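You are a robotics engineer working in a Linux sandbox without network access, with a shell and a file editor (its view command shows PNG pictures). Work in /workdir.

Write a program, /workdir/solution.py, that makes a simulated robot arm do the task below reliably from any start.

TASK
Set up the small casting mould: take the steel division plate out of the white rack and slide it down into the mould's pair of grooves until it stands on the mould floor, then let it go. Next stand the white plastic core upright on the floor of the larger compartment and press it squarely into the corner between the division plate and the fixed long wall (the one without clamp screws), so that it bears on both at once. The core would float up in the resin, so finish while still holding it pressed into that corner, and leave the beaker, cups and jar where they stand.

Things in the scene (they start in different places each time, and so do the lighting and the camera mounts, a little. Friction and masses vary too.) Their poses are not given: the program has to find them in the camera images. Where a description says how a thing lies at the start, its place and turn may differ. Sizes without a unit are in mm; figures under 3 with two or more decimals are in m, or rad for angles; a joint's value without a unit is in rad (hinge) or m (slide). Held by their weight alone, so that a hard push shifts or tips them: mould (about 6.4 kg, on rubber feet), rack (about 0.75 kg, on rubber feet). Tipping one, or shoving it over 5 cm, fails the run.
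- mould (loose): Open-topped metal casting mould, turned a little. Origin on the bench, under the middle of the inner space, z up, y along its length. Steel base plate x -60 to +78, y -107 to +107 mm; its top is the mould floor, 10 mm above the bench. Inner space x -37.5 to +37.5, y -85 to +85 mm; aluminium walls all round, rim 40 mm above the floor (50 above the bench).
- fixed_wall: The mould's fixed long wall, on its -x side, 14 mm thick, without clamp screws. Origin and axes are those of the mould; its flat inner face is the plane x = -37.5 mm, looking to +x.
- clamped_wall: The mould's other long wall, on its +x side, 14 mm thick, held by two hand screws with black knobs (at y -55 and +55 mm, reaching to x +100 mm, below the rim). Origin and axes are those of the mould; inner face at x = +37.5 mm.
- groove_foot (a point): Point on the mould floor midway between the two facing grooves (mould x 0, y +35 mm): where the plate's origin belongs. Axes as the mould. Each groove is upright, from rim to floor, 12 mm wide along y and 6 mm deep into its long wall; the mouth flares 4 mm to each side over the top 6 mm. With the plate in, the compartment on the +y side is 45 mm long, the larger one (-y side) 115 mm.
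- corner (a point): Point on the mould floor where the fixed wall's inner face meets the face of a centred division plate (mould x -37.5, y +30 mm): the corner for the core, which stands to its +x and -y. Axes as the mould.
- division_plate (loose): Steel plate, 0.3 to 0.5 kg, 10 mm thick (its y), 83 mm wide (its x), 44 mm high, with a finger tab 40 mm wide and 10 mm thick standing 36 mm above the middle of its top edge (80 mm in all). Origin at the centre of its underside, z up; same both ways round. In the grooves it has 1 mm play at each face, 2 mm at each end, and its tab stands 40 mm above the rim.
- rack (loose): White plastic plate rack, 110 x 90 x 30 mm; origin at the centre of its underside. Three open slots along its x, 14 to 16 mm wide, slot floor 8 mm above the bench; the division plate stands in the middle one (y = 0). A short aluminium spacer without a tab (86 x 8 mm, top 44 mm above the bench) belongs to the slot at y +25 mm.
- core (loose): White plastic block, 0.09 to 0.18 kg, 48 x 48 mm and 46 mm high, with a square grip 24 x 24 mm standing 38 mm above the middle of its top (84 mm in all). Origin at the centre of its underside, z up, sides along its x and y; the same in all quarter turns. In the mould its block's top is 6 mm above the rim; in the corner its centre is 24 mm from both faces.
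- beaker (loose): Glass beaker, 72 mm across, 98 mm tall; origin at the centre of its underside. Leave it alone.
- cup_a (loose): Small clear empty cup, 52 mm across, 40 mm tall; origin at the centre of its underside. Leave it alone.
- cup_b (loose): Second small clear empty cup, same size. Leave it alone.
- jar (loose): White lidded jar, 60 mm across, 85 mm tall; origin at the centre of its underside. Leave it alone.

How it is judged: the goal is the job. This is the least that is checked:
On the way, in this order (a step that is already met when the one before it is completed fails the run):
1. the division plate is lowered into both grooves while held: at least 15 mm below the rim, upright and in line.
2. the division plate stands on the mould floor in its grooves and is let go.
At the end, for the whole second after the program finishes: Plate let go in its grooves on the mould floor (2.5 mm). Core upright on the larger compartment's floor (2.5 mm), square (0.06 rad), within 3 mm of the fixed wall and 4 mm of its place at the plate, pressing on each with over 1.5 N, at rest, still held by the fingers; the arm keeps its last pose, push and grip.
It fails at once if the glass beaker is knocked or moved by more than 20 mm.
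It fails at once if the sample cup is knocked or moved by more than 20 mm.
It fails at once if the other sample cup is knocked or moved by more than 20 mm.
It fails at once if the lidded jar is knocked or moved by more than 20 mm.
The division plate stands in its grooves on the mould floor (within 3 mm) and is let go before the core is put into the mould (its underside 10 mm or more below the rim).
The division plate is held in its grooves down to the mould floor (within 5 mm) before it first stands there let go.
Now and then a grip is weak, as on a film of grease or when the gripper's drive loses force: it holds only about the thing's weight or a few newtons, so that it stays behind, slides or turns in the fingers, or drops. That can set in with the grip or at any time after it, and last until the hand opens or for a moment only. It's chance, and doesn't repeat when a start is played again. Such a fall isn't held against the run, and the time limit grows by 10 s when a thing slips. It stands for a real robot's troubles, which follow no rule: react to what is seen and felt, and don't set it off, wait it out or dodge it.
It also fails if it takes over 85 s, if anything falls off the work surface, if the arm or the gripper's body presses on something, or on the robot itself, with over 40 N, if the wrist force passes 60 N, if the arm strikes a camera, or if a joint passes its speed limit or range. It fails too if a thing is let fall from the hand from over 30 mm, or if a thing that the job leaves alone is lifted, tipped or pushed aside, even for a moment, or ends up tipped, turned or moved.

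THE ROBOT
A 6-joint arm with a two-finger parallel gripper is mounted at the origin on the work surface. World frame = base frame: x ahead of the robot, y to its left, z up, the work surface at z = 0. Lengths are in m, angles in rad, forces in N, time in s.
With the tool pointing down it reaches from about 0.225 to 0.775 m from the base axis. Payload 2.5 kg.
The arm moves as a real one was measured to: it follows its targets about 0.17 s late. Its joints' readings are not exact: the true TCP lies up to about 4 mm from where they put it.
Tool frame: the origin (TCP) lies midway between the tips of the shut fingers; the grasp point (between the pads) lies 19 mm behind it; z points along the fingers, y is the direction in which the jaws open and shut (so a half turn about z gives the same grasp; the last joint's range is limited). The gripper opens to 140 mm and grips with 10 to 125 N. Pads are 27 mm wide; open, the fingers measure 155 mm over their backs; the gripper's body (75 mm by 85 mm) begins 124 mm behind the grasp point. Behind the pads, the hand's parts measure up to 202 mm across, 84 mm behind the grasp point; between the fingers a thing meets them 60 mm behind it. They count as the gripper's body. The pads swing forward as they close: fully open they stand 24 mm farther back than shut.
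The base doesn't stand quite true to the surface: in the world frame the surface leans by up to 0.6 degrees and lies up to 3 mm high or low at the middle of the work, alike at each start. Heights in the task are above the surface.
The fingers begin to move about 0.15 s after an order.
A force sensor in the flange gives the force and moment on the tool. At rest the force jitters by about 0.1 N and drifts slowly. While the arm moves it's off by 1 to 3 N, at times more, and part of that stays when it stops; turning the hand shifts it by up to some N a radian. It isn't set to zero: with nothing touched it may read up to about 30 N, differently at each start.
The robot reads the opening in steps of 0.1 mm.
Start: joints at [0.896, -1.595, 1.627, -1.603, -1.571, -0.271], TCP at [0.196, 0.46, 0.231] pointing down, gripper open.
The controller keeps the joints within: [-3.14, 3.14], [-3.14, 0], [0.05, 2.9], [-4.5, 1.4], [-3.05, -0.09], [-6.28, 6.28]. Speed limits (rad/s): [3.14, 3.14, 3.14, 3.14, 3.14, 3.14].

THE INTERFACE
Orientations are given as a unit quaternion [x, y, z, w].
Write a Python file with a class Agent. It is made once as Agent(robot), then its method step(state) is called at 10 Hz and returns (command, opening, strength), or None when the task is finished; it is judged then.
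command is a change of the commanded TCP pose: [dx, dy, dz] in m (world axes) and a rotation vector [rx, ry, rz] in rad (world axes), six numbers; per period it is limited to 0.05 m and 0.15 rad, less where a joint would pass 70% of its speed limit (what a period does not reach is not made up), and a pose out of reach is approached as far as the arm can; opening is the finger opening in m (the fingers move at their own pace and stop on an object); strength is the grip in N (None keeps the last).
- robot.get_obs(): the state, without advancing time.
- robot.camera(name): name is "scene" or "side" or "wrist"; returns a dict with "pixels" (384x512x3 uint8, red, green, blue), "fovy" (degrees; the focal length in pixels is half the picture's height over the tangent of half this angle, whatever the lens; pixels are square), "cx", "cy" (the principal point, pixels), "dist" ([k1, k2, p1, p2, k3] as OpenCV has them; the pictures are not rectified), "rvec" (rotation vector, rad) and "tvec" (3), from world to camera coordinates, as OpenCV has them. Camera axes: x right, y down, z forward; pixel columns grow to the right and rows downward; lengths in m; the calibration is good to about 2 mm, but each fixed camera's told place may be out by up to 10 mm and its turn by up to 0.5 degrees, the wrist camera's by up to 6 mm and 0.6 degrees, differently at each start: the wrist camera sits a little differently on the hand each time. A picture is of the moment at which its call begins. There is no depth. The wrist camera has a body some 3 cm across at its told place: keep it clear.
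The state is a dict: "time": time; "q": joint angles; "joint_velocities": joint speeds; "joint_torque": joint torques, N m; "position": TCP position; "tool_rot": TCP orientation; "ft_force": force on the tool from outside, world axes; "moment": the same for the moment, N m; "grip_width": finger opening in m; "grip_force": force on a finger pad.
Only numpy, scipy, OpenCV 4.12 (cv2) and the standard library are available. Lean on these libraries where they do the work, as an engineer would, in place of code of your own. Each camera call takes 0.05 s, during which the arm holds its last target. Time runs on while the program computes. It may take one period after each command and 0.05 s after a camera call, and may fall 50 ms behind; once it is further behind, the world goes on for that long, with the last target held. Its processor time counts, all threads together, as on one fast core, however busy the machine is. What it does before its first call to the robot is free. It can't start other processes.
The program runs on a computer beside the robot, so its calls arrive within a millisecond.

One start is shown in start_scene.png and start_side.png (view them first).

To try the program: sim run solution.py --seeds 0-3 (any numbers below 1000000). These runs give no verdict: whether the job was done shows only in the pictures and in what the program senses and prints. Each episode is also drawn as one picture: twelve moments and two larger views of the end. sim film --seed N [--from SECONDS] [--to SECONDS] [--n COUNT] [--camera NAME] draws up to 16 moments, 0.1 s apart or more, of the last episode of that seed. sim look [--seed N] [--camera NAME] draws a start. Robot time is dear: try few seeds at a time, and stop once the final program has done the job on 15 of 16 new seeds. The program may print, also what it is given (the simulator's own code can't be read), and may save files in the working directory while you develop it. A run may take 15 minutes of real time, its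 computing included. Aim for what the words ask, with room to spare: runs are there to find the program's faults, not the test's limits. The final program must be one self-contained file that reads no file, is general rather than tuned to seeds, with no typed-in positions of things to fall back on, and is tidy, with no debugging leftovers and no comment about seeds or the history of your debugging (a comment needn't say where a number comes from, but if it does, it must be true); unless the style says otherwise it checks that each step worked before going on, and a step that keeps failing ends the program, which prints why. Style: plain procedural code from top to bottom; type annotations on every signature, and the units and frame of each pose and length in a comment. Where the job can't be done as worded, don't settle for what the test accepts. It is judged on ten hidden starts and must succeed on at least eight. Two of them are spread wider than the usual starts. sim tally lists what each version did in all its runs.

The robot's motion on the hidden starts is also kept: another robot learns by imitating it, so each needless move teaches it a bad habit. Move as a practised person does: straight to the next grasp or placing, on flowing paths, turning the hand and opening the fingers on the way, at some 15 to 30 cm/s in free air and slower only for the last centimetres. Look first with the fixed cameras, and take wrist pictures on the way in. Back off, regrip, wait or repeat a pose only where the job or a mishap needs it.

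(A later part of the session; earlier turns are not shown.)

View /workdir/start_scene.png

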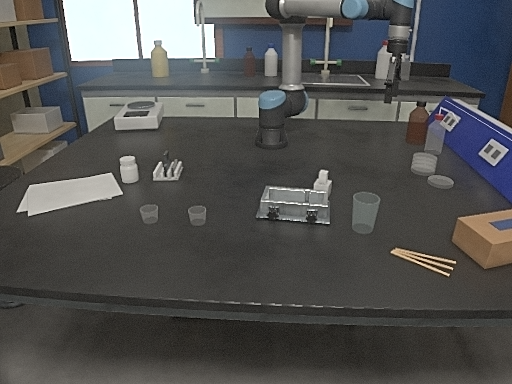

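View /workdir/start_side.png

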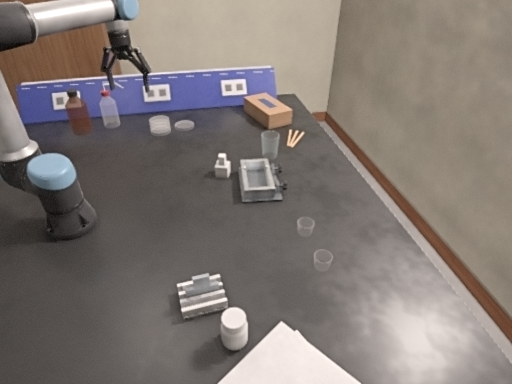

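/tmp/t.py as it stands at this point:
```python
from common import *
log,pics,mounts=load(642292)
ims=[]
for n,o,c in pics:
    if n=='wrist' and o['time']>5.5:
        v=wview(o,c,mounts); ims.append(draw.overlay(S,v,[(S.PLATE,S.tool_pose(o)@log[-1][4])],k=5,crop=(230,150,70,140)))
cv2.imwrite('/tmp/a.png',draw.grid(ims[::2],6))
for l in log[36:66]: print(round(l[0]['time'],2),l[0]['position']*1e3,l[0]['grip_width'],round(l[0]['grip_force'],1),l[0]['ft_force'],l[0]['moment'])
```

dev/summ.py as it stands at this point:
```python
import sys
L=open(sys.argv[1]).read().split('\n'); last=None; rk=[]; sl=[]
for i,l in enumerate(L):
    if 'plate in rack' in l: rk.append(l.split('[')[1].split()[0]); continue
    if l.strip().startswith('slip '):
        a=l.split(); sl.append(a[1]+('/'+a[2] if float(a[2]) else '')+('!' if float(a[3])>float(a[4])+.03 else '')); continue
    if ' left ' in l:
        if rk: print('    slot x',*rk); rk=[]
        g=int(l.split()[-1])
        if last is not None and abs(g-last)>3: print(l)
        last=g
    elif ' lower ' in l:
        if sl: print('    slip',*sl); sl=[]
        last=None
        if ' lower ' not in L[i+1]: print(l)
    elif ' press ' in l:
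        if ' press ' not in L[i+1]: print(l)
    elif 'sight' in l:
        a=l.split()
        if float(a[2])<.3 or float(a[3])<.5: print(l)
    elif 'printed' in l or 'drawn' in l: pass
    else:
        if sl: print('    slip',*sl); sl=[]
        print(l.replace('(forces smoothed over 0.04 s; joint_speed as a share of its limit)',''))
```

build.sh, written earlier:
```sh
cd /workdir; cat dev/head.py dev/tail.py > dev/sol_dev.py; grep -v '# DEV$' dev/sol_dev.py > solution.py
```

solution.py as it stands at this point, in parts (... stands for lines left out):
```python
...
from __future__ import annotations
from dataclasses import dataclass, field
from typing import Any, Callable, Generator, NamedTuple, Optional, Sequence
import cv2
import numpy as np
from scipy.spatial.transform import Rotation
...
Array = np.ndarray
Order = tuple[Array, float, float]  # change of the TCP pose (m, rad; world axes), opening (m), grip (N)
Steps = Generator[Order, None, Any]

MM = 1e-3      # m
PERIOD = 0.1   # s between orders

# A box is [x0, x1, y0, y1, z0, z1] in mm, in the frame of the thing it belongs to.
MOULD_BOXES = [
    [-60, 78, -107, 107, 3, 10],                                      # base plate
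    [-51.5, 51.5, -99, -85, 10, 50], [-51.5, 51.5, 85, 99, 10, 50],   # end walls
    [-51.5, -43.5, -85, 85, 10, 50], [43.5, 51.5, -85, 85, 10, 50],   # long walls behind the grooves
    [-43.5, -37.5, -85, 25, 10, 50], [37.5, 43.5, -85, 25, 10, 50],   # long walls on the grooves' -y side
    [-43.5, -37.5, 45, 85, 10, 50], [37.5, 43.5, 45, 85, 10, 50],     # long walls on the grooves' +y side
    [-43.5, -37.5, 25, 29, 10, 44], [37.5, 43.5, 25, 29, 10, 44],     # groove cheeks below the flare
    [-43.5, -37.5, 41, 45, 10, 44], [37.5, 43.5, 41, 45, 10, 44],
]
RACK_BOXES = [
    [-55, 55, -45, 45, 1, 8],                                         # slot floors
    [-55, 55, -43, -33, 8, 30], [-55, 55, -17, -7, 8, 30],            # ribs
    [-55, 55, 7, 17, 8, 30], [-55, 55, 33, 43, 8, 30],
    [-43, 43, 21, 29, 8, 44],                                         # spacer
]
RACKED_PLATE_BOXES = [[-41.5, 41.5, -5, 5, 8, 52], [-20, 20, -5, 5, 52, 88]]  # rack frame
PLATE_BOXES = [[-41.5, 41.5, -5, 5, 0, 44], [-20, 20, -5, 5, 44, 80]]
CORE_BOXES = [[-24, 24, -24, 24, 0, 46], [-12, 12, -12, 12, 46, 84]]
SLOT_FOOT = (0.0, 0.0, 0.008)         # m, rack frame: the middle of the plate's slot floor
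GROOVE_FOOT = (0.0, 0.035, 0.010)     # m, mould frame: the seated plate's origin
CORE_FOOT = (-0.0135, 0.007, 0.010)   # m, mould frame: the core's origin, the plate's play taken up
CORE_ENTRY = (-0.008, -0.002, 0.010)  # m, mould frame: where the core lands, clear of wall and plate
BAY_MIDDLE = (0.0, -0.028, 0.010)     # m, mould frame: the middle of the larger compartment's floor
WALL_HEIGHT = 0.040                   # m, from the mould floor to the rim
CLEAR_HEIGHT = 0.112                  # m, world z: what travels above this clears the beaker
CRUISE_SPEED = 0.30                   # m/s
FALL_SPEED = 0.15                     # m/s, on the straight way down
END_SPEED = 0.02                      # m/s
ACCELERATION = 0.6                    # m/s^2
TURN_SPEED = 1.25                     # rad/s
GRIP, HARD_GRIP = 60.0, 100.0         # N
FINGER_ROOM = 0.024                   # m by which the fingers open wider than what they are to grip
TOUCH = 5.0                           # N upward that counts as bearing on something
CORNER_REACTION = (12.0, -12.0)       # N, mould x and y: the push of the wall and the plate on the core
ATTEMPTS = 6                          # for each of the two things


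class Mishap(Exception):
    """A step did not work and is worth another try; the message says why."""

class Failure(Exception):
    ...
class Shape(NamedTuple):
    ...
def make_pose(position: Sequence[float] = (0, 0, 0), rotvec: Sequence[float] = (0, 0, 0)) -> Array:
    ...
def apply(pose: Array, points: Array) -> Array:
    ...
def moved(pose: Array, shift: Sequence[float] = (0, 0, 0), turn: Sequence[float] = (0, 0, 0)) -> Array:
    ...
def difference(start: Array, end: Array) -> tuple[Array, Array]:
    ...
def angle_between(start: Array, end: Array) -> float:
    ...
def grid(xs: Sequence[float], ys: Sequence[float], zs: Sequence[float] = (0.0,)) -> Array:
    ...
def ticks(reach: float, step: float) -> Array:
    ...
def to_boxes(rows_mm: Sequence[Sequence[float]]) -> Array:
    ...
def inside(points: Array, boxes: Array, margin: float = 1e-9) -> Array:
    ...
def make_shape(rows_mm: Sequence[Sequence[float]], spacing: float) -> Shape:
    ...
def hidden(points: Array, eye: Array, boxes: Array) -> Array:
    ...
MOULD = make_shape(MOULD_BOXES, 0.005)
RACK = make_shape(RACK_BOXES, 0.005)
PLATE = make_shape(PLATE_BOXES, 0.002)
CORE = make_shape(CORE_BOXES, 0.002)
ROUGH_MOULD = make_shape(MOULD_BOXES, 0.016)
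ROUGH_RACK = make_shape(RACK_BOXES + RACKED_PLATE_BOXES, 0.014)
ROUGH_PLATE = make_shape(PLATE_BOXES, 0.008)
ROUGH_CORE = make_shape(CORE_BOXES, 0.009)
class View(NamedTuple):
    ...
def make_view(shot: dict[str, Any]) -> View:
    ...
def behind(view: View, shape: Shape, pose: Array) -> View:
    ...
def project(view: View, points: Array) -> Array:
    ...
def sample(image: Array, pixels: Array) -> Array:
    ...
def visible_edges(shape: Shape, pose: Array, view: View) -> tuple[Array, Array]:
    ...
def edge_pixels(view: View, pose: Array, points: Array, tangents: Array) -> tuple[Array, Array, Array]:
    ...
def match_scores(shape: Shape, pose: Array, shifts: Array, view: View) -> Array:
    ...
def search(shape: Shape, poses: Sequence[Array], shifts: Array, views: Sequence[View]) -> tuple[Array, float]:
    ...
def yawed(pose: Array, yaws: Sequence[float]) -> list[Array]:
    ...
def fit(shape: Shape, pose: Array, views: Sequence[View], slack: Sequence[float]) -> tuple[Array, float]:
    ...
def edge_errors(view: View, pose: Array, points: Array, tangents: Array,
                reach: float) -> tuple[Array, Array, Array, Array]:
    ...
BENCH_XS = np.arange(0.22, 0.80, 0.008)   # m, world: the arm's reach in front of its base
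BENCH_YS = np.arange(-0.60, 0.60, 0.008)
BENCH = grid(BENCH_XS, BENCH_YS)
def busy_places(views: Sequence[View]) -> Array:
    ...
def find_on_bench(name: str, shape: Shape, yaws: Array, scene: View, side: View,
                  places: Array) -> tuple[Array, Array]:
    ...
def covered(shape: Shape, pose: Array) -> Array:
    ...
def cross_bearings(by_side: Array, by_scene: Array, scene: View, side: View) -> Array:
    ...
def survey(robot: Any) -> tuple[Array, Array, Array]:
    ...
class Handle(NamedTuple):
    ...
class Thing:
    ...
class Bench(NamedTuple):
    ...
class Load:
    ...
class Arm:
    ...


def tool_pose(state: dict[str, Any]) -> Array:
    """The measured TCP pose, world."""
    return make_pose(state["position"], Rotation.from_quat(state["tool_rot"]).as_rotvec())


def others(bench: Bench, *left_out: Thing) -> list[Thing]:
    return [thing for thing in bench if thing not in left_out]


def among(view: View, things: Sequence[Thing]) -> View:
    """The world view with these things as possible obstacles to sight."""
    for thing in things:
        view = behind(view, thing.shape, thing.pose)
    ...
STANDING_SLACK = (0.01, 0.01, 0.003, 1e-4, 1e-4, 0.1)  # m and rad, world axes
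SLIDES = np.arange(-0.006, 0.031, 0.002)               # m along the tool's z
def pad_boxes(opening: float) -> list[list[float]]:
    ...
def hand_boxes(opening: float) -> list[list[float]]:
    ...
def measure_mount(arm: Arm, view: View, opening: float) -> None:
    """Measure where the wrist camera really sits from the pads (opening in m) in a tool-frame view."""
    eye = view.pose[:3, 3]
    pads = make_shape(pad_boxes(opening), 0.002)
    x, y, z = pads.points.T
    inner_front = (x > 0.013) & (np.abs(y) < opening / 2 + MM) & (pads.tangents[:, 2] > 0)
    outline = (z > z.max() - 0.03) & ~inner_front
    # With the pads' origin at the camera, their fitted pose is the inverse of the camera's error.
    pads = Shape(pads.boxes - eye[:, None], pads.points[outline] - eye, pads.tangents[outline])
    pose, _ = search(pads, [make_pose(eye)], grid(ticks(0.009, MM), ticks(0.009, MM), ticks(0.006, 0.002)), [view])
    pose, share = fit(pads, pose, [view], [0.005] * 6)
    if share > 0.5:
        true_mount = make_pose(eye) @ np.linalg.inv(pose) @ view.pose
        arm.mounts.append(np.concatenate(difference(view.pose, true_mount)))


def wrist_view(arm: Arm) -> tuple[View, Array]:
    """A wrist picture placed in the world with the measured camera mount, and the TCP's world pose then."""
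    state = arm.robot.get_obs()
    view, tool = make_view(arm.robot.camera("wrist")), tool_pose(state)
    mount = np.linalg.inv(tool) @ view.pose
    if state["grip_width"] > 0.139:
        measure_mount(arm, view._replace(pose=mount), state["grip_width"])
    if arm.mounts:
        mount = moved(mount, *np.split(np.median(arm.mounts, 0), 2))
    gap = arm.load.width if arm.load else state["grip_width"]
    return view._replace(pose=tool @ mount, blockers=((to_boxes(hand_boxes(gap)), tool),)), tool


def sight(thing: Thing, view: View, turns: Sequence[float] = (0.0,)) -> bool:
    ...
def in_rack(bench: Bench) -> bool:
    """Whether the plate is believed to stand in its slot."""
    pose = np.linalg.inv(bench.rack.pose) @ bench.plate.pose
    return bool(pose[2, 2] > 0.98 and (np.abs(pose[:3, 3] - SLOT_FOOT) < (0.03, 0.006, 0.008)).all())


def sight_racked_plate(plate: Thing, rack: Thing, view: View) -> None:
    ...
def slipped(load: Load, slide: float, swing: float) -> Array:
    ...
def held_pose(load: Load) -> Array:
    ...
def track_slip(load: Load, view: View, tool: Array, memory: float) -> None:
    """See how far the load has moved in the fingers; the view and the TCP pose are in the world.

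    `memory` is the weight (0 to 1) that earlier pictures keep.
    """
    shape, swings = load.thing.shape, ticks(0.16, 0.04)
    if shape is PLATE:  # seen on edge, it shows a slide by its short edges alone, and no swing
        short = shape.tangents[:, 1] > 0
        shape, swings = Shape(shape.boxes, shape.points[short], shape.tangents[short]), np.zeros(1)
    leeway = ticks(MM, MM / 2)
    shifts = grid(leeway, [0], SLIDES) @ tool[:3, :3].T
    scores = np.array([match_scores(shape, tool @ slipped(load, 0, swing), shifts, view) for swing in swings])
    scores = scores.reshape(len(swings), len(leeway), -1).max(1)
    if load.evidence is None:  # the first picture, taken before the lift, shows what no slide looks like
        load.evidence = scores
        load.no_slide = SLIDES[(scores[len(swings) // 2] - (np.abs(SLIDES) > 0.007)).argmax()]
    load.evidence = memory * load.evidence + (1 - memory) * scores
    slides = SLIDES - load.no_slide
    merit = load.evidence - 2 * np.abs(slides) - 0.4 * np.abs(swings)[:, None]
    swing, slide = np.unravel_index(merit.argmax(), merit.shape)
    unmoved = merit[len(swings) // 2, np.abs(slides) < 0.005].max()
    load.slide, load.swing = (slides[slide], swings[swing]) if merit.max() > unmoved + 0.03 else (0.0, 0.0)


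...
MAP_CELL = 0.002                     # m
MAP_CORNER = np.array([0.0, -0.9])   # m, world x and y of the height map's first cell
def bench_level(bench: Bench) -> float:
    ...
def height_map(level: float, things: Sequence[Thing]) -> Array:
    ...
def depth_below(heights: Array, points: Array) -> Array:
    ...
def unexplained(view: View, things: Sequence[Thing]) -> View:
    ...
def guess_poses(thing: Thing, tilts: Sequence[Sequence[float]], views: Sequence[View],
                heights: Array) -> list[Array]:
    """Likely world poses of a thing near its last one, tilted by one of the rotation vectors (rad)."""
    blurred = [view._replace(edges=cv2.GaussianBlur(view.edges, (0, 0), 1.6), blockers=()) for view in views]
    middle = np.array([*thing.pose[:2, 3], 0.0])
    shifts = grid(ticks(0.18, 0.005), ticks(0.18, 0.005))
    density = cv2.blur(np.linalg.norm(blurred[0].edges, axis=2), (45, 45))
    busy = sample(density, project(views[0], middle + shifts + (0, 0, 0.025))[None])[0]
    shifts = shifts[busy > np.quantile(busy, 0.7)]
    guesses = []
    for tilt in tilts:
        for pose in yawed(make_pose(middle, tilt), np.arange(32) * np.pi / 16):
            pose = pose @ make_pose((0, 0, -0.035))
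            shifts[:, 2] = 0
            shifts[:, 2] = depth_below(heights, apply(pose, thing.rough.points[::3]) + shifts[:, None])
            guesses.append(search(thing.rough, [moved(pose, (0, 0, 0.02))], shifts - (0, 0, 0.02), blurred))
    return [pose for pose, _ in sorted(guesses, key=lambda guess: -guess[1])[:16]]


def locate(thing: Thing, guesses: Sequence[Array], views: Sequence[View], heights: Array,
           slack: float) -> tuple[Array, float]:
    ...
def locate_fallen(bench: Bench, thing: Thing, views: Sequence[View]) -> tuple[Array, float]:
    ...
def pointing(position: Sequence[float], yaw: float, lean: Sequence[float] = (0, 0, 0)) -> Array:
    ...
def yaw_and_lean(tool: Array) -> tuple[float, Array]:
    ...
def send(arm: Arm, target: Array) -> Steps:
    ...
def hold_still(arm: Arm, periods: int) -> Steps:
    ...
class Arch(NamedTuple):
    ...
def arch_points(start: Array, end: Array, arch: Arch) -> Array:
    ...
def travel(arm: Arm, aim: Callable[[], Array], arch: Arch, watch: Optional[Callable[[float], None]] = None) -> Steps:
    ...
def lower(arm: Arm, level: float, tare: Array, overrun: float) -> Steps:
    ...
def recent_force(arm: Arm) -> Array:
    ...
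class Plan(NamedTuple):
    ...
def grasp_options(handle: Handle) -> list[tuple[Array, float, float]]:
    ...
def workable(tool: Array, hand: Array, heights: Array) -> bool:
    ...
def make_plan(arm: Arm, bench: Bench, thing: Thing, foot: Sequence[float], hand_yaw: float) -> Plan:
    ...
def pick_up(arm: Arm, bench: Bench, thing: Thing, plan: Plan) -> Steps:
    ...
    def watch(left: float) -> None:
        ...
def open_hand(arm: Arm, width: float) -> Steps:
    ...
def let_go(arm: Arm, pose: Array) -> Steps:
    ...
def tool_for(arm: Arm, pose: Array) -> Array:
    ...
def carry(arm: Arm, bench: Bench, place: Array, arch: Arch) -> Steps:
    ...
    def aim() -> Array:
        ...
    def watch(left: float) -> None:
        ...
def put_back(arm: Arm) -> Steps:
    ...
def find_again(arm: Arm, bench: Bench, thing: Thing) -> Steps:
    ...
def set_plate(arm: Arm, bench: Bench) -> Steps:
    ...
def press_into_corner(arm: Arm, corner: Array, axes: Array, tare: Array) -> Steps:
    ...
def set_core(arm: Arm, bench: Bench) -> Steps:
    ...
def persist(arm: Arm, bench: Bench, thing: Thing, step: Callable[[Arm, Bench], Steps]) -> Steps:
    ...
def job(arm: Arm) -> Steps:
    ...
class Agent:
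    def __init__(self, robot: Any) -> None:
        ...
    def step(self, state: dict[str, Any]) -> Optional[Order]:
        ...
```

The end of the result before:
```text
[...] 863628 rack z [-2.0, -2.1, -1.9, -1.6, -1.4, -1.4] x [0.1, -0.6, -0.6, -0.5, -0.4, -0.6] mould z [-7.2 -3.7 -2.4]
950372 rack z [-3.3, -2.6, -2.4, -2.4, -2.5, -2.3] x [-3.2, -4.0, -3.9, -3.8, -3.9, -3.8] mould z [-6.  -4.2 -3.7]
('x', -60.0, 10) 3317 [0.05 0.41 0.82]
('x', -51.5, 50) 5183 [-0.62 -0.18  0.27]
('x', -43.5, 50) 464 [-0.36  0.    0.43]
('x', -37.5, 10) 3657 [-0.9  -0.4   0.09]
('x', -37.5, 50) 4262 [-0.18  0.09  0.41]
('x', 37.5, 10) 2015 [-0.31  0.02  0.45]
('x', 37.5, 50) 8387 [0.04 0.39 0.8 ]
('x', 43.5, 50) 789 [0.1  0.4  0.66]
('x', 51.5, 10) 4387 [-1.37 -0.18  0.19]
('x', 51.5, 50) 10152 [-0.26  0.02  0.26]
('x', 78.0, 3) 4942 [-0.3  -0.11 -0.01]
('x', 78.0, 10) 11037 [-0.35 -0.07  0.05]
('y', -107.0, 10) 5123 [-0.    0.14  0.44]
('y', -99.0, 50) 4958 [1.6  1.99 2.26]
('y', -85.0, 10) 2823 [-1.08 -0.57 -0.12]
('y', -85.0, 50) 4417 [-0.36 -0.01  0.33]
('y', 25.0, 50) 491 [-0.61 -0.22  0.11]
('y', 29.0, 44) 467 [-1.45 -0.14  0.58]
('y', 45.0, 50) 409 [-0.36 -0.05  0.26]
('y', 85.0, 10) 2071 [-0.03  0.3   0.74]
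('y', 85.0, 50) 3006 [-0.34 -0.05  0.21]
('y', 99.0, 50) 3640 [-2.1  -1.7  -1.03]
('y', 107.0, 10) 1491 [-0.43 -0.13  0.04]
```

```bash
cd /workdir; sed -i 's/-99, -85, 10, 50\]/-97, -85, 10, 50]/; s/85, 99, 10, 50\]/85, 97, 10, 50]/' dev/head.py; sh dev/build.sh; python3 dev/t.py | cut -c1-170 | sed 's/rack z.*mould z/mould z/' | head -18 | paste - - -; wc solution.py; awk 'length>120{print FILENAME":"NR": "length}' solution.py; sed -n '/^# What the program knows/,$p' solution.py | sed -n '/^# Moving/,$p'
```

```text
339064 mould z [-4.6 -4.3 -4.3]	421534 mould z [-3.8 -3.4 -3.1]	437922 mould z [-10.8  -6.   -4.6]
483290 mould z [-4.4 -4.4 -4.4]	517993 mould z [-4.2 -3.8 -3.6]	536674 mould z [-4.6 -4.2 -3.5]
544316 mould z [-3.  -2.7 -2.5]	591123 mould z [-4.5 -4.  -3. ]	598155 mould z [-6.1 -4.3 -4. ]
633520 mould z [-5.4 -4.6 -3. ]	660558 mould z [-3.1 -2.8 -2.4]	669201 mould z [-5.1 -4.5 -4.1]
670028 mould z [-3.9 -3.  -1.8]	801955 mould z [-3.9 -3.5 -2.6]	817665 mould z [-4.7 -3.8 -2.6]
862326 mould z [-2.7 -2.4 -1.9]	863628 mould z [-3.7 -3.1 -2.7]	950372 mould z [-4.1 -3.8 -3.4]
 1103  7524 57503 solution.py
solution.py:844: 124
solution.py:942: 121
# Moving
# ------------------------------------------------------------------------------------------------
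def pointing(position: Sequence[float], yaw: float, lean: Sequence[float] = (0, 0, 0)) -> Array:
    """A TCP pose at a position (m): pointing down with its x axis at `yaw`, then leaned (rad), parent axes."""
    return moved(moved(make_pose(position, (np.pi, 0, 0)), turn=(0, 0, yaw)), turn=lean)


def yaw_and_lean(tool: Array) -> tuple[float, Array]:
    """The yaw and the lean (rad, parent axes) that `pointing` takes to give a TCP pose."""
    axis = np.cross((0, 0, -1), tool[:3, 2])
    lean = axis / np.sinc(np.arctan2(np.linalg.norm(axis), -tool[2, 2]) / np.pi)
    upright = moved(tool, turn=-lean)
    return float(np.arctan2(upright[1, 0], upright[0, 0])), lean


def send(arm: Arm, target: Array) -> Steps:
    """Order the TCP towards a world pose for one period, and notice if the load has left the fingers."""
    shift, turn = difference(arm.target, target)
    share = 1 / max(1.0, np.linalg.norm(shift) / 0.045, np.linalg.norm(turn) / 0.14)
    arm.target = moved(arm.target, shift * share, turn * share)
    yield np.concatenate([shift, turn]) * share, arm.opening, arm.grip
    arm.forces.append(np.asarray(arm.state["ft_force"]))
    load = arm.load
    if load:
        load.slack_steps = load.slack_steps + 1 if arm.state["grip_force"] < GRIP / 2 else 0
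        if arm.state["grip_width"] < load.width / 2:
            arm.load, arm.opening, tool = None, load.width + FINGER_ROOM, tool_pose(arm.state)
            shift = difference(load.picked_at, tool)[0]
            if np.linalg.norm(shift[:2]) > 0.004 or shift[2] > 0.085:
                load.thing.pose, load.thing.lost = tool @ load.pose, True
            # A hand on its way down must not follow the thing and strike it.
            yield from send(arm, moved(arm.target, (0, 0, max(0.0, tool[2, 3] + 0.02 - arm.target[2, 3]))))
            raise Mishap(f"the {load.thing.name} slipped out of the fingers")


def hold_still(arm: Arm, periods: int) -> Steps:
    for _ in range(periods):
        yield from send(arm, arm.target)


class Arch(NamedTuple):
    """The shape of a move (m): straight up by `rise`, over at world z `height`, straight down by `fall`."""
    rise: float
    height: float
    fall: float


def arch_points(start: Array, end: Array, arch: Arch) -> Array:
    """Points along an arch between two positions (m, world), its corners rounded."""
    leave, arrive = start + (0, 0, arch.rise + 1e-5), end + (0, 0, arch.fall + 1e-5)
    span = np.linalg.norm(end[:2] - start[:2]) + 1e-9
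    height = arch.height * min(1.0, span / 0.04)
    first, second = np.append(start[:2], max(height, leave[2])), np.append(end[:2], max(height, arrive[2]))
    corner = (second - first) * min(0.49, 0.08 / span)
    u = np.linspace(0, 1, 16)[:, None]
    climb = (1 - u) ** 2 * leave + 2 * u * (1 - u) * first + u ** 2 * (first + corner)
    sink = (1 - u) ** 2 * (second - corner) + 2 * u * (1 - u) * second + u ** 2 * arrive
    return np.vstack([start, climb, sink, end])


def travel(arm: Arm, aim: Callable[[], Array], arch: Arch, watch: Optional[Callable[[float], None]] = None) -> Steps:
    """Move the TCP along an arch to the world pose that `aim` gives, turning the hand on the way.

    `watch` is called at every other step with the distance left (m); what it sees may change the aim.
    """
    start, goal = arm.target, aim()
    start_yaw, start_lean = yaw_and_lean(start)
    done, speed, step, swing = 0.0, 0.0, 0, 0.0
    while done < 1:
        goal = moved(goal, *(part / 2 for part in difference(goal, aim())))
        yaw, lean = yaw_and_lean(goal)
        swing += (yaw - start_yaw - swing + np.pi) % (2 * np.pi) - np.pi
        path = arch_points(start[:3, 3], goal[:3, 3], arch)
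        along = np.concatenate([[0], np.cumsum(np.linalg.norm(np.diff(path, axis=0), axis=1))])
        length = along[-1]
        left = (1 - done) * length
        if watch and step % 2 == 0:
            watch(left)

        # The hand turns between the arch's straight ends, and the speed there leaves it time to.
        turning = max(length - arch.rise - arch.fall, MM)
        turn = np.hypot(swing, np.linalg.norm(lean - start_lean))
        turn_limit = TURN_SPEED * turning / (1.5 * turn) if turn > 0.1 else CRUISE_SPEED
        outside = max(arch.rise - done * length - speed * PERIOD, arch.fall - left, 0)
        ahead = left - speed * PERIOD
        speed = min(speed + ACCELERATION * PERIOD, CRUISE_SPEED,
                    np.sqrt(turn_limit ** 2 + ACCELERATION * outside),
                    np.sqrt(FALL_SPEED ** 2 + ACCELERATION * max(ahead - arch.fall, 0)),
                    np.sqrt(END_SPEED ** 2 + ACCELERATION * max(ahead, 0)))
        done = min(1.0, done + speed * PERIOD / length)
        u = np.clip((done * length - arch.rise) / turning, 0, 1) if done < 1 else 1.0
        blend = u * u * (3 - 2 * u)
        position = [np.interp(done * length, along, path[:, axis]) for axis in range(3)]
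        yield from send(arm, pointing(position, start_yaw + blend * swing, start_lean + blend * (lean - start_lean)))
        step += 1
        if step > 3 and np.linalg.norm(arm.forces[-1] - arm.forces[-3]) > 18:
            yield from send(arm, moved(tool_pose(arm.state), (0, 0, 0.004)))
            raise Mishap("the hand bumped into something")


def lower(arm: Arm, level: float, tare: Array, overrun: float) -> Steps:
    """Lower the TCP, giving way sideways, until it bears on something or is `overrun` (m) under `level`.

    `level` is the world z (m) at which it is expected to bear, and `tare` the force (N, world axes) in
    free air. Returns how far above that level it came to bear (m), or None if it did not.
    """
    lowest, stalls = np.inf, 0
    for _ in range(120):
        force, height = arm.forces[-1] - tare, arm.state["position"][2] - level
        give = force[:2] * max(0.0, 1 - 1.5 / (np.linalg.norm(force[:2]) + 1e-9)) * 0.07 * MM
        if force[2] > TOUCH:
            stalls = stalls + 1 if height > lowest - 0.4 * MM else 1
            lowest = min(lowest, height)
            sink = arm.state["position"][2] - arm.target[2, 3]
        elif height < -overrun:
            return None
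        else:
            sink = -np.interp(height, (0.005, 0.010), (0.0009, 0.0018))
        yield from send(arm, moved(arm.target, (*np.clip(give, -MM, MM), sink)))
        if stalls >= 3 or (stalls and height < 0.008):
            break
    return min(lowest, height)


def recent_force(arm: Arm) -> Array:
    """The wrist force over the last few steps (N, world axes)."""
    return np.mean(arm.forces[-3:], 0)


# ------------------------------------------------------------------------------------------------
# Picking up, carrying and letting go
# ------------------------------------------------------------------------------------------------
class Plan(NamedTuple):
    grasp: Array     # the TCP, in the thing's frame
    width: float     # m between the pads
    slanted: bool    # the hand is aslant to the thing, to take it lying and set it upright
    yaw: float       # rad, mould frame: how the thing is to stand in the mould


def grasp_options(handle: Handle) -> list[tuple[Array, float, float]]:
    """TCP poses (the thing's frame) that grip the handle, each with its width (m) and slant (rad)."""
    options = [(pointing((0, 0, handle.tip_height), 0), handle.thickness, 0.0)]
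    for slant in (0.5, np.pi / 4, 1.05):
        # One corner of the pads reaches the handle's far face and the other stays above `tip_height`.
        tips = (0, 0.0135 * np.cos(slant) - handle.thickness / 2 + MM, handle.tip_height + 0.0135 * np.sin(slant))
        options += [(pointing(tips, yaw, (-slant, 0, 0)), handle.width, slant) for yaw in (-np.pi / 2, np.pi / 2)]
    return [(make_pose(rotvec=(0, 0, turn * 2 * np.pi / handle.turns)) @ grasp, width, slant)
            for grasp, width, slant in options for turn in range(handle.turns)]


def workable(tool: Array, hand: Array, heights: Array) -> bool:
    """Whether the arm reaches a world TCP pose with the hand's points (m, tool frame) clear of the height map."""
    wrist = tool[:3, 3] - 0.344 * tool[:3, 2]  # m, world: where the last two joint axes meet
    in_reach = -tool[2, 2] > 0.45 and np.interp(-tool[2, 2], (0.9, 1), (0.3, 0.2)) < np.linalg.norm(wrist[:2]) < 0.82
    return bool(in_reach and depth_below(heights, apply(tool, hand)[None])[0] < 0.004)


def make_plan(arm: Arm, bench: Bench, thing: Thing, foot: Sequence[float], hand_yaw: float) -> Plan:
    """Choose how to grip a thing and how to stand it at `foot` (m, mould frame), turning the hand least.

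    At the mould the hand's x axis is to lie at `hand_yaw` (rad, mould frame) if that can be.
    """
    heights = height_map(bench_level(bench), others(bench, thing))
    wanted = bench.mould.pose @ pointing(foot, hand_yaw)
    hands = {width: make_shape(hand_boxes(width + FINGER_ROOM), 0.006).points
             for width in (thing.handle.width, thing.handle.thickness)}
    choices = []
    for grasp, width, slant in grasp_options(thing.handle):
        pick = thing.pose @ grasp
        if not workable(pick, hands[width], heights):
            continue
        for yaw in np.arange(thing.handle.turns) * 2 * np.pi / thing.handle.turns:
            place = bench.mould.pose @ make_pose(BAY_MIDDLE if slant and thing is bench.core else foot, (0, 0, yaw)) @ grasp
            if workable(place, hands[width], heights):
                awkwardness = 10 * max(slant, np.arccos(np.clip(-pick[2, 2], -1, 1))) + 4 * bool(slant)
                turning = angle_between(arm.target, pick) + 1.1 * angle_between(pick, place)
                cost = awkwardness + turning + (0.5 if slant else 3) * angle_between(place, wanted)
                choices.append((cost, Plan(grasp, width, bool(slant), yaw)))
    if not choices:
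        raise Failure(f"the {thing.name} lies where the hand cannot take it")
    return min(choices, key=lambda choice: choice[0])[1]


def pick_up(arm: Arm, bench: Bench, thing: Thing, plan: Plan) -> Steps:
    """Go to the thing, looking at it on the way in, and close the fingers on its handle."""
    racked = thing is bench.plate and in_rack(bench)
    thing.views = []

    def watch(left: float) -> None:
        view, _ = wrist_view(arm)
        if left < 0.2 or len(arm.mounts) >= 8:
            arm.opening = plan.width + FINGER_ROOM
        if left < 0.04 and not thing.views:
            thing.lost = True
            raise Mishap(f"the wrist camera does not show the {thing.name}")
        if racked:
            sight_racked_plate(thing, bench.rack, view)
        else:
            sight(thing, among(view, others(bench, thing)))

    hover = 0.01 if thing.pose[2, 2] < 0.99 else 0.0  # m: the pads may meet what a fallen thing lies on
    rise = float(np.clip(0.125 - arm.target[2, 3], 0, 0.05))
    yield from travel(arm, lambda: moved(thing.pose @ plan.grasp, (0, 0, hover)), Arch(rise, 0.15, 0.05), watch)
    if hover:
        level = (thing.pose @ plan.grasp)[2, 3]
        touched = yield from lower(arm, level, recent_force(arm), 0.006)
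        if touched is not None:  # back off by as much as the pads swing forward in closing
            thing.pose = moved(thing.pose, (0, 0, touched + 0.0035))
        yield from send(arm, thing.pose @ plan.grasp)
        yield from hold_still(arm, 1)

    arm.opening, arm.grip = 0.0, HARD_GRIP if plan.slanted else GRIP
    for _ in range(8):
        yield from hold_still(arm, 1)
        if arm.state["grip_force"] > 0.7 * GRIP:
            break
    if not 0.6 * plan.width < arm.state["grip_width"] < plan.width + 0.003:
        thing.lost = True
        yield from open_hand(arm, plan.width)
        raise Mishap(f"the fingers missed the {thing.name}'s handle")
    if arm.state["grip_force"] < 0.7 * GRIP:
        yield from open_hand(arm, plan.width)
        raise Mishap(f"the grip on the {thing.name} is feeble")

    # The pads square the thing and centre it between them; along their faces it stays as it was seen.
    tool, pose = tool_pose(arm.state), np.linalg.inv(plan.grasp)
    pose[[0, 2], 3] = (np.linalg.inv(tool) @ thing.pose)[[0, 2], 3]
    arm.load = Load(thing, plan.width, tool, pose)


def open_hand(arm: Arm, width: float) -> Steps:
    """Open the fingers from around a handle of that width (m)."""
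    arm.load, arm.opening = None, width + FINGER_ROOM
    for _ in range(10):
        yield from hold_still(arm, 1)
        if arm.state["grip_width"] > width + 0.004:
            return
    raise Failure("the fingers do not open")


def let_go(arm: Arm, pose: Array) -> Steps:
    """Let go of the load, which is left at a world pose."""
    arm.load.thing.pose = pose
    yield from open_hand(arm, arm.load.width)


def tool_for(arm: Arm, pose: Array) -> Array:
    """The TCP pose that puts the load at a pose (both world)."""
    return pose @ np.linalg.inv(held_pose(arm.load))


def carry(arm: Arm, bench: Bench, place: Array, arch: Arch) -> Steps:
    """Carry the load to a pose in the mould's frame, watching the mould and the grip on the way."""
    load, mould = arm.load, bench.mould
    mould.views = mould.views[-1:]

    def aim() -> Array:
        goal = tool_for(arm, mould.pose @ place)
        if (load.slack_steps or load.slide > 0.007) and np.linalg.norm(difference(arm.target, goal)[0][:2]) < 0.1:
            load.headroom = 0.035
        return moved(goal, (0, 0, load.headroom))

    def watch(left: float) -> None:
        view, tool = wrist_view(arm)
        track_slip(load, view, tool, 0.4)
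        if load.slide > 0.007 or abs(load.swing) > 0.1 or load.slack_steps >= 3:
            arm.grip = HARD_GRIP
            if np.linalg.norm(difference(load.picked_at, arm.target)[0]) < left / 2:
                raise Mishap(f"the {load.thing.name} is slipping in the fingers")
        if left > 0.005:
            sight(mould, behind(among(view, others(bench, mould, load.thing)), load.thing.shape, tool @ held_pose(load)))
        if left < 0.04 and not mould.views:
            raise Mishap("the wrist camera does not show the mould")

    yield from travel(arm, aim, arch, watch)


def put_back(arm: Arm) -> Steps:
    """Set the load down where it was picked up, to grip it afresh."""
    load = arm.load
    yield from hold_still(arm, 3)
    # However far it has slid, it hangs free from this world pose; the rest of the way goes by feel.
    above = moved(load.picked_at, (0, 0, 0.04))
    shift = difference(above, arm.target)[0]
    if np.linalg.norm(shift[:2]) > 0.1:
        yield from travel(arm, lambda: above, Arch(0.05, CLEAR_HEIGHT + 0.08, 0.03))
    elif np.linalg.norm(shift[:2]) > MM or shift[2] > 0:
        yield from travel(arm, lambda: above, Arch(0, 0, float(np.clip(shift[2], 0, 0.02))))
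    yield from lower(arm, load.picked_at[2, 3], recent_force(arm), 0.0)
    yield from let_go(arm, load.thing.pose)


def find_again(arm: Arm, bench: Bench, thing: Thing) -> Steps:
    """Look down from two places over where the thing was lost, and work out how it lies."""
    arm.opening = thing.handle.width + FINGER_ROOM
    spot = thing.pose[:3, 3]
    yaw = np.arctan2(spot[1], spot[0])
    # From these TCP poses (world) the spot is in the part of the picture that the fingers leave clear.
    stations = [pointing((*spot[:2], 0.2), yaw) @ make_pose((-0.07, side, 0)) for side in (-0.05, 0.05)]
    views = []
    for station in sorted(stations, key=lambda pose: np.linalg.norm(difference(arm.target, pose)[0])):
        yield from travel(arm, lambda: station, Arch(float(np.clip(0.12 - arm.target[2, 3], 0, 0.06)), 0.2, 0))
        views.append(wrist_view(arm)[0])
    for known in others(bench, thing):
        for view in views:
            sight(known, among(view, others(bench, thing, known)))
    pose, score = locate_fallen(bench, thing, views)
    if score < 0.18:
        raise Mishap(f"the {thing.name} is not to be seen near where it was lost")
    thing.pose, thing.lost = pose, False


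# ------------------------------------------------------------------------------------------------
# The job
# ------------------------------------------------------------------------------------------------
def set_plate(arm: Arm, bench: Bench) -> Steps:
    """Take the plate, slide it down the grooves to the mould floor and let it go."""
    mould, plate = bench.mould, bench.plate
    plan = make_plan(arm, bench, plate, GROOVE_FOOT, 0.0)
    yield from pick_up(arm, bench, plate, plan)
    seat = make_pose(GROOVE_FOOT, (0, 0, plan.yaw))  # mould frame
    arch = Arch(0.04, CLEAR_HEIGHT + plan.grasp[2, 3], 0.02)
    yield from carry(arm, bench, moved(seat, (0, 0, WALL_HEIGHT + 0.006)), arch)

    tare, level = recent_force(arm), tool_for(arm, mould.pose @ seat)[2, 3]
    height = yield from lower(arm, level, tare, 0.005)
    for nudge in (0.0025, -0.005):  # m along the mould's x, in case one end has landed on the rim
        if height is not None and height > 0.025:
            yield from send(arm, moved(arm.target, (0, 0, 0.003)))
            yield from send(arm, moved(arm.target, nudge * mould.pose[:3, 0]))
            height = yield from lower(arm, level, tare, 0.005)
    if height is not None and height > 0.009:
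        raise Mishap(f"the plate stopped {height / MM:.0f} mm above the mould floor")
    yield from let_go(arm, mould.pose @ seat)
    if height is None:
        raise Mishap("the plate slid in the fingers before it bore on the mould floor")
    print(f"The plate stands in its grooves ({arm.state['time']:.1f} s).")


def press_into_corner(arm: Arm, corner: Array, axes: Array, tare: Array) -> Steps:
    """Slide the core along the floor until wall and plate both push back steadily.

    `corner` is where the TCP is expected to end (m, world), `axes` are the mould's, and `tare` is the
    force in free air (N, world axes). Returns whether that came about, and in the expected place.
    """
    floor, steady = arm.state["position"][2], 0
    for _ in range(50):
        force, offset = axes.T @ (arm.forces[-1] - tare), axes.T @ (arm.state["position"] - corner)
        excess = force[:2] - CORNER_REACTION
        steady = steady + 1 if (np.abs(excess) < 2).all() else 0
        if steady >= 3 or offset[0] < -0.005 or offset[1] > 0.005:
            break
        slide = excess * np.where(np.abs(force[:2]) < 2.5, 0.09, 0.055) * MM
        sink = 0.2 * (floor - arm.state["position"][2]) + 0.015 * (force[2] - 3) * MM
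        yield from send(arm, moved(arm.target, axes @ np.clip((*slide, sink), -0.0012, 0.0012)))
    return steady >= 3 and bool((np.abs(offset[:2]) < 0.004).all())


def set_core(arm: Arm, bench: Bench) -> Steps:
    """Take the core, stand it in the larger compartment and hold it pressed into the corner."""
    mould, core = bench.mould, bench.core
    # The jaws work across the mould, which keeps the fingers clear of the plate's tab.
    plan = make_plan(arm, bench, core, CORE_ENTRY, -np.pi / 2)
    yield from pick_up(arm, bench, core, plan)
    seat = make_pose(BAY_MIDDLE if plan.slanted else CORE_ENTRY, (0, 0, plan.yaw))  # mould frame
    shift, turn = difference(core.pose, mould.pose @ seat)
    if np.linalg.norm(shift) < 0.045 and abs(shift[2]) < 0.008 and np.linalg.norm(turn) < 0.15:
        hover, arch = 0.006, Arch(0.004, 0, 0)  # it is in the compartment already
    else:
        hover, arch = 0.015, Arch(0.045, CLEAR_HEIGHT + 0.023 + plan.grasp[2, 3], 0.085)
    yield from carry(arm, bench, moved(seat, (0, 0, hover)), arch)

    tare = recent_force(arm)
    height = yield from lower(arm, tool_for(arm, mould.pose @ seat)[2, 3], tare, 0.004)
    if height is not None and height > 0.025:
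        raise Mishap(f"the core stopped {height / MM:.0f} mm above the mould floor")
    if plan.slanted or height is None:
        yield from let_go(arm, mould.pose @ seat)
        raise Mishap("the core stands in the mould but needs a fresh grip")

    seat = make_pose(CORE_FOOT, (0, 0, plan.yaw))
    corner = tool_for(arm, mould.pose @ seat)
    pressed = yield from press_into_corner(arm, corner[:3, 3], mould.pose[:3, :3], tare)
    planned_swing = arm.load.swing
    view, tool = wrist_view(arm)
    track_slip(arm.load, view, tool, 0.0)
    if not pressed or arm.load.slack_steps or abs(arm.load.swing - planned_swing) > 0.03:
        yield from send(arm, tool_pose(arm.state))
        yield from let_go(arm, mould.pose @ seat)
        raise Mishap("the core does not bear firmly and squarely in the corner")
    print(f"The core is held pressed into the corner ({arm.state['time']:.1f} s).")


def persist(arm: Arm, bench: Bench, thing: Thing, step: Callable[[Arm, Bench], Steps]) -> Steps:
    """Do a step with a thing, tidying up and trying again after a mishap."""
    for _ in range(ATTEMPTS):
        try:
            if arm.load:
                yield from put_back(arm)
            if thing.lost:
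                yield from find_again(arm, bench, thing)
            yield from step(arm, bench)
            return
        except Mishap as mishap:
            print(f"At {arm.state['time']:.1f} s {mishap}.")
    raise Failure(f"{ATTEMPTS} attempts to set the {thing.name} have failed")


def job(arm: Arm) -> Steps:
    arm.target = tool_pose(arm.state)
    mould, rack, core = survey(arm.robot)
    bench = Bench(
        Thing("mould", MOULD, ROUGH_MOULD, mould),
        Thing("rack", RACK, ROUGH_RACK, rack),
        Thing("plate", PLATE, ROUGH_PLATE, rack @ make_pose(SLOT_FOOT), Handle(0.047, 0.040, 0.010, 2)),
        Thing("core", CORE, ROUGH_CORE, core, Handle(0.052, 0.024, 0.024, 4)))
    yield from persist(arm, bench, bench.plate, set_plate)
    yield from persist(arm, bench, bench.core, set_core)


class Agent:
    def __init__(self, robot: Any) -> None:
        self.arm = Arm(robot)
        self.steps = job(self.arm)

    def step(self, state: dict[str, Any]) -> Optional[Order]:
        self.arm.state = state
        try:
            return next(self.steps, None)
        except Failure as failure:
            print(f"Stopped: {failure}.")
            return None
```

```bash
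cd /workdir; python3 - <<'E'
s=open('dev/tail.py').read()
def rep(a,b,n=1):
    global s
    assert s.count(a)>=1,a
    s=s.replace(a,b)
a=s.index("def travel("); b=s.index("def lower(")
t=s[a:b].replace("swing","spin")
t=t.replace("    start, goal = arm.target, aim()\n","    start, goal = arm.target, aim()  # TCP poses, world\n")
t=t.replace("    done, speed, step, spin = 0.0, 0.0, 0, 0.0\n","    done, speed, spin, step = 0.0, 0.0, 0.0, 0  # share of the path, m/s, rad of yaw from start to goal\n")
t=t.replace("        length = along[-1]\n        left = (1 - done) * length\n","        length, left = along[-1], (1 - done) * along[-1]  # m along the path\n")
t=t.replace("> 18:","> BUMP:")
s=s[:a]+t+s[b:]
rep("load.slide > 0.007","load.slide > SLIDE_LIMIT")
rep('''            sight(mould, behind(among(view, others(bench, mould, load.thing)), load.thing.shape, tool @ held_pose(load)))''',
'''            view = behind(view, load.thing.shape, tool @ held_pose(load))
            sight(mould, among(view, others(bench, mould, load.thing)))''')
rep('''        for yaw in np.arange(thing.handle.turns) * 2 * np.pi / thing.handle.turns:
            place = bench.mould.pose @ make_pose(BAY_MIDDLE if slant and thing is bench.core else foot, (0, 0, yaw)) @ grasp
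''','''        spot = BAY_MIDDLE if slant and thing is bench.core else foot  # m, mould frame
        for yaw in np.arange(thing.handle.turns) * 2 * np.pi / thing.handle.turns:
            seat = make_pose(spot, (0, 0, yaw))
            place = bench.mould.pose @ seat @ grasp  # TCP, world
''')
rep("Plan(grasp, width, bool(slant), yaw)","Plan(grasp, width, bool(slant), seat)")
rep("    yaw: float       # rad, mould frame: how the thing is to stand in the mould","    seat: Array      # where the thing is to be set down, mould frame")
rep("        pick = thing.pose @ grasp\n","        pick = thing.pose @ grasp  # TCP, world\n")
rep("    wanted = bench.mould.pose @ pointing(foot, hand_yaw)\n","    wanted = bench.mould.pose @ pointing(foot, hand_yaw)  # TCP, world\n")
rep("    seat = make_pose(GROOVE_FOOT, (0, 0, plan.yaw))  # mould frame\n","    seat = plan.seat  # mould frame\n")
rep("    seat = make_pose(BAY_MIDDLE if plan.slanted else CORE_ENTRY, (0, 0, plan.yaw))  # mould frame\n","    seat = plan.seat  # mould frame\n")
rep("    seat = make_pose(CORE_FOOT, (0, 0, plan.yaw))\n    corner = tool_for(arm, mould.pose @ seat)\n","    seat = moved(seat, CORE_FOOT - seat[:3, 3])\n    corner = tool_for(arm, mould.pose @ seat)  # TCP, world\n")
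rep("    if np.linalg.norm(shift) < 0.045 and","    # `hover` is how far above the floor (m) the carrying ends and the lowering by feel begins.\n    if np.linalg.norm(shift) < 0.045 and")
rep("tool_for(arm, mould.pose @ seat)[2, 3]\n    height = yield from lower(arm, level, tare, 0.005)\n","tool_for(arm, mould.pose @ seat)[2, 3]  # N and m, world\n    height = yield from lower(arm, level, tare, 0.005)  # m above the mould floor\n")
rep("# m, world: where the last two joint axes meet","# m, world: about where the last two joint axes meet")
rep('''            shift = difference(load.picked_at, tool)[0]
''','''            shift = difference(load.picked_at, tool)[0]  # m, world; after a short straight lift it is still in place
''')
rep("    lowest, stalls = np.inf, 0\n","    lowest, stalls = np.inf, 0  # the lowest contact (m above `level`), and steps of bearing there\n")
rep("* 0.07 * MM\n","* 0.07 * MM  # m, world x and y\n")
rep("            sink = -np.interp(height, (0.005, 0.010), (0.0009, 0.0018))\n","            sink = -np.interp(height, (0.005, 0.010), (0.0009, 0.0018))  # m a step, slower near the end\n")
rep("    floor, steady = arm.state[\"position\"][2], 0\n","    floor, steady = arm.state[\"position\"][2], 0  # the TCP's world z (m) with the core on the floor\n")
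rep("        slide = excess * np.where(np.abs(force[:2]) < 2.5, 0.09, 0.055) * MM\n","        slide = excess * np.where(np.abs(force[:2]) < 2.5, 0.09, 0.055) * MM  # m, mould x and y\n")
rep("    rise = float(np.clip(0.125 - arm.target[2, 3], 0, 0.05))\n","    rise = float(np.clip(0.125 - arm.target[2, 3], 0, 0.05))  # m, to get the fingers off whatever they were around\n")
rep("        level = (thing.pose @ plan.grasp)[2, 3]\n","        level = (thing.pose @ plan.grasp)[2, 3]  # m, world z\n")
rep("    tool, pose = tool_pose(arm.state), np.linalg.inv(plan.grasp)\n","    tool, pose = tool_pose(arm.state), np.linalg.inv(plan.grasp)  # the TCP, world; the thing, tool frame\n")
rep("    spot = thing.pose[:3, 3]\n","    spot = thing.pose[:3, 3]  # m, world\n")
rep("    mount = np.linalg.inv(tool) @ view.pose\n","    mount = np.linalg.inv(tool) @ view.pose  # the camera, tool frame\n")
rep("    eye = view.pose[:3, 3]\n    pads","    eye = view.pose[:3, 3]  # m, tool frame\n    pads")
rep("    leeway = ticks(MM, MM / 2)\n","    leeway = ticks(MM, MM / 2)  # m along the tool's x\n")
rep("    middle = np.array([*thing.pose[:2, 3], 0.0])\n","    middle = np.array([*thing.pose[:2, 3], 0.0])  # m, world\n")
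rep("            pose = pose @ make_pose((0, 0, -0.035))\n","            pose = pose @ make_pose((0, 0, -0.035))  # turned about its middle, not its underside\n")
rep("            shifts[:, 2] = 0\n","            shifts[:, 2] = 0  # then raised (m, world) to rest on whatever is there\n")
rep("    pose = np.linalg.inv(bench.rack.pose) @ bench.plate.pose\n","    pose = np.linalg.inv(bench.rack.pose) @ bench.plate.pose  # rack frame\n")
rep("    mould, rack, core = survey(arm.robot)\n","    mould, rack, core = survey(arm.robot)  # world poses\n")
rep("def job(arm: Arm) -> Steps:\n",'def job(arm: Arm) -> Steps:\n    """The whole job, as a series of orders."""\n')
rep("def hold_still(arm: Arm, periods: int) -> Steps:\n",'def hold_still(arm: Arm, periods: int) -> Steps:\n    """Keep the commanded pose while the fingers move or the arm catches up."""\n')
rep("def others(bench: Bench, *left_out: Thing) -> list[Thing]:\n",'def others(bench: Bench, *left_out: Thing) -> list[Thing]:\n    """The things on the bench but for those named."""\n')
rep("class Agent:\n",'class Agent:\n    """Hands each new state to the job and returns the job\'s next order."""\n\n')
open('dev/tail.py','w').write(s)
s=open('dev/head.py').read()
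rep("CORNER_REACTION =","BUMP = 18.0                           # N of sudden change that stops a move\nSLIDE_LIMIT = 0.007                   # m that a thing may slide in the fingers before the grip is doubted\nCORNER_REACTION =")
open('dev/head.py','w').write(s)
E
sh dev/build.sh; awk 'length>120{print FILENAME":"NR": "length}' solution.py; grep -n "DEV\|seed" solution.py; sed -n 1,80p solution.py
echo '[{"thing":"core","step":10,"len":2},{"thing":"core","step":95,"below":0.063,"len":99,"gap":0.012,"mask":1}]' > dev/inject.json
echo '[{"thing":"core","step":20,"below":0.061,"len":99,"gap":0.016}]' > dev/inject.json
sim run dev/rec.py --seeds 24 > /tmp/o2.txt; python3 dev/summ.py /tmp/o2.txt | grep -v coarse
echo '[{"thing":"core","step":10,"len":2}]' > dev/inject.json
sim run dev/rec.py --seeds 25 > /tmp/o2.txt; python3 dev/summ.py /tmp/o2.txt | grep -v coarse
```

```text
"""Set up the casting mould: division plate into its grooves, then the core pressed into the corner.

Things are found by matching the edges of their box models to the pictures: roughly with the two
fixed cameras, then exactly with the wrist camera on the way in. The last millimetres go by force.

Poses are 4x4 matrices. Unless a comment says otherwise, lengths are in m, angles in rad and forces
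in N, and poses and vectors are in the world (base) frame.
"""
from __future__ import annotations

from dataclasses import dataclass, field
from typing import Any, Callable, Generator, NamedTuple, Optional, Sequence

import cv2
import numpy as np
from scipy.spatial.transform import Rotation

cv2.setNumThreads(1)

Array = np.ndarray
Order = tuple[Array, float, float]  # change of the TCP pose (m, rad; world axes), opening (m), grip (N)
Steps = Generator[Order, None, Any]

MM = 1e-3      # m
PERIOD = 0.1   # s between orders

# A box is [x0, x1, y0, y1, z0, z1] in mm, in the frame of the thing it belongs to.
MOULD_BOXES = [
    [-60, 78, -107, 107, 3, 10],                                      # base plate
    [-51.5, 51.5, -97, -85, 10, 50], [-51.5, 51.5, 85, 97, 10, 50],   # end walls
    [-51.5, -43.5, -85, 85, 10, 50], [43.5, 51.5, -85, 85, 10, 50],   # long walls behind the grooves
    [-43.5, -37.5, -85, 25, 10, 50], [37.5, 43.5, -85, 25, 10, 50],   # long walls on the grooves' -y side
    [-43.5, -37.5, 45, 85, 10, 50], [37.5, 43.5, 45, 85, 10, 50],     # long walls on the grooves' +y side
    [-43.5, -37.5, 25, 29, 10, 44], [37.5, 43.5, 25, 29, 10, 44],     # groove cheeks below the flare
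    [-43.5, -37.5, 41, 45, 10, 44], [37.5, 43.5, 41, 45, 10, 44],
]
RACK_BOXES = [
    [-55, 55, -45, 45, 1, 8],                                         # slot floors
    [-55, 55, -43, -33, 8, 30], [-55, 55, -17, -7, 8, 30],            # ribs
    [-55, 55, 7, 17, 8, 30], [-55, 55, 33, 43, 8, 30],
    [-43, 43, 21, 29, 8, 44],                                         # spacer
]
RACKED_PLATE_BOXES = [[-41.5, 41.5, -5, 5, 8, 52], [-20, 20, -5, 5, 52, 88]]  # rack frame
PLATE_BOXES = [[-41.5, 41.5, -5, 5, 0, 44], [-20, 20, -5, 5, 44, 80]]
CORE_BOXES = [[-24, 24, -24, 24, 0, 46], [-12, 12, -12, 12, 46, 84]]

SLOT_FOOT = (0.0, 0.0, 0.008)         # m, rack frame: the middle of the plate's slot floor
GROOVE_FOOT = (0.0, 0.035, 0.010)     # m, mould frame: the seated plate's origin
CORE_FOOT = (-0.0135, 0.007, 0.010)   # m, mould frame: the core's origin, the plate's play taken up
CORE_ENTRY = (-0.008, -0.002, 0.010)  # m, mould frame: where the core lands, clear of wall and plate
BAY_MIDDLE = (0.0, -0.028, 0.010)     # m, mould frame: the middle of the larger compartment's floor
WALL_HEIGHT = 0.040                   # m, from the mould floor to the rim
CLEAR_HEIGHT = 0.112                  # m, world z: what travels above this clears the beaker

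CRUISE_SPEED = 0.30                   # m/s
FALL_SPEED = 0.15                     # m/s, on the straight way down
END_SPEED = 0.02                      # m/s
ACCELERATION = 0.6                    # m/s^2
TURN_SPEED = 1.25                     # rad/s
GRIP, HARD_GRIP = 60.0, 100.0         # N
FINGER_ROOM = 0.024                   # m by which the fingers open wider than what they are to grip
TOUCH = 5.0                           # N upward that counts as bearing on something
BUMP = 18.0                           # N of sudden change that stops a move
SLIDE_LIMIT = 0.007                   # m that a thing may slide in the fingers before the grip is doubted
CORNER_REACTION = (12.0, -12.0)       # N, mould x and y: the push of the wall and the plate on the core
ATTEMPTS = 6                          # for each of the two things


class Mishap(Exception):
    """A step did not work and is worth another try; the message says why."""


class Failure(Exception):
    """The job cannot go on; the message says why."""


# ------------------------------------------------------------------------------------------------
# Geometry
# ------------------------------------------------------------------------------------------------
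class Shape(NamedTuple):
seed 24: ran (28.17 s, 0.33 s of it while the program computed)
  peaks : {'wrist_N': 16.61, 'joint_speed': 0.44}
    slot x -7.6 -7.6 -7.6 -7.4 -7.5 -7.4 -7.5 -7.5 -7.6
    5.88 left 0.224 grip 0.0074 66
    slip 0 0 0 -2 2 4 4 4 4 4 4
    10.28 lower 4.38 [-0.1 -0.9  9.7]
    The plate stands in its grooves (10.6 s).
    slip 0 0 0 0 0 0 0 0 2 2 2 2 0 2
    19.38 lower 0.84 [ 0.2 -0.6  0.2]
    INJECT {'thing': 'core', 'step': 20, 'below': 0.061, 'len': 99, 'gap': 0.016, 'done': 1} 19.375 [ 0.5781387  -0.05457567  0.06053034]
    19.48 lower 0.50 [-3.7  0.9 13.1]
    20.77 press [-5.36  1.5  -0.26] [ 0.9 -0.8  0.6]
    slip 26/0.04
    At 21.0 s the core does not bear firmly and squarely in the corner.
    slip 0 0
    24.43 lower -3.04 [-4.   1.  14.1]
    26.82 press [-1.29  1.94 -2.8 ] [ 11.5 -12.    5.2]
    slip 0
    The core is held pressed into the corner (26.8 s).
    tag 733629 max cpu [0.1  0.1  0.11 0.72]
1 run

seed 25: ran (22.78 s, 0.98 s of it while the program computed)
  peaks : {'wrist_N': 11.07, 'joint_speed': 0.43}
    slot x 4.5 4.4 4.3 4.2 4.5 4.1 4.4 4.5 4.5
    slip 0 0 0 0 0 -2 -2 0 -2 -2 -2 -2 -2
    12.26 lower 0.28 [-3.1 -1.   9.4]
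    The plate stands in its grooves (12.6 s).
    slip 0 0 0 0 0
    INJECT {'thing': 'core', 'step': 10, 'len': 2, 'done': 1} 17.0083 [0.41672616 0.14625268 0.18357759]
    17.36 left 0.207 grip 0.0281 0
    slip 0 0
    At 17.6 s the core slipped out of the fingers.
       finds 0.6 0.6
       found [384.8  10.8  23. ] [0. 1. 0.] 0.6
    Stopped: the core lies where the hand cannot take it.
    tag 928714 max cpu [0.1  0.1  0.72 1.42]
1 run
```

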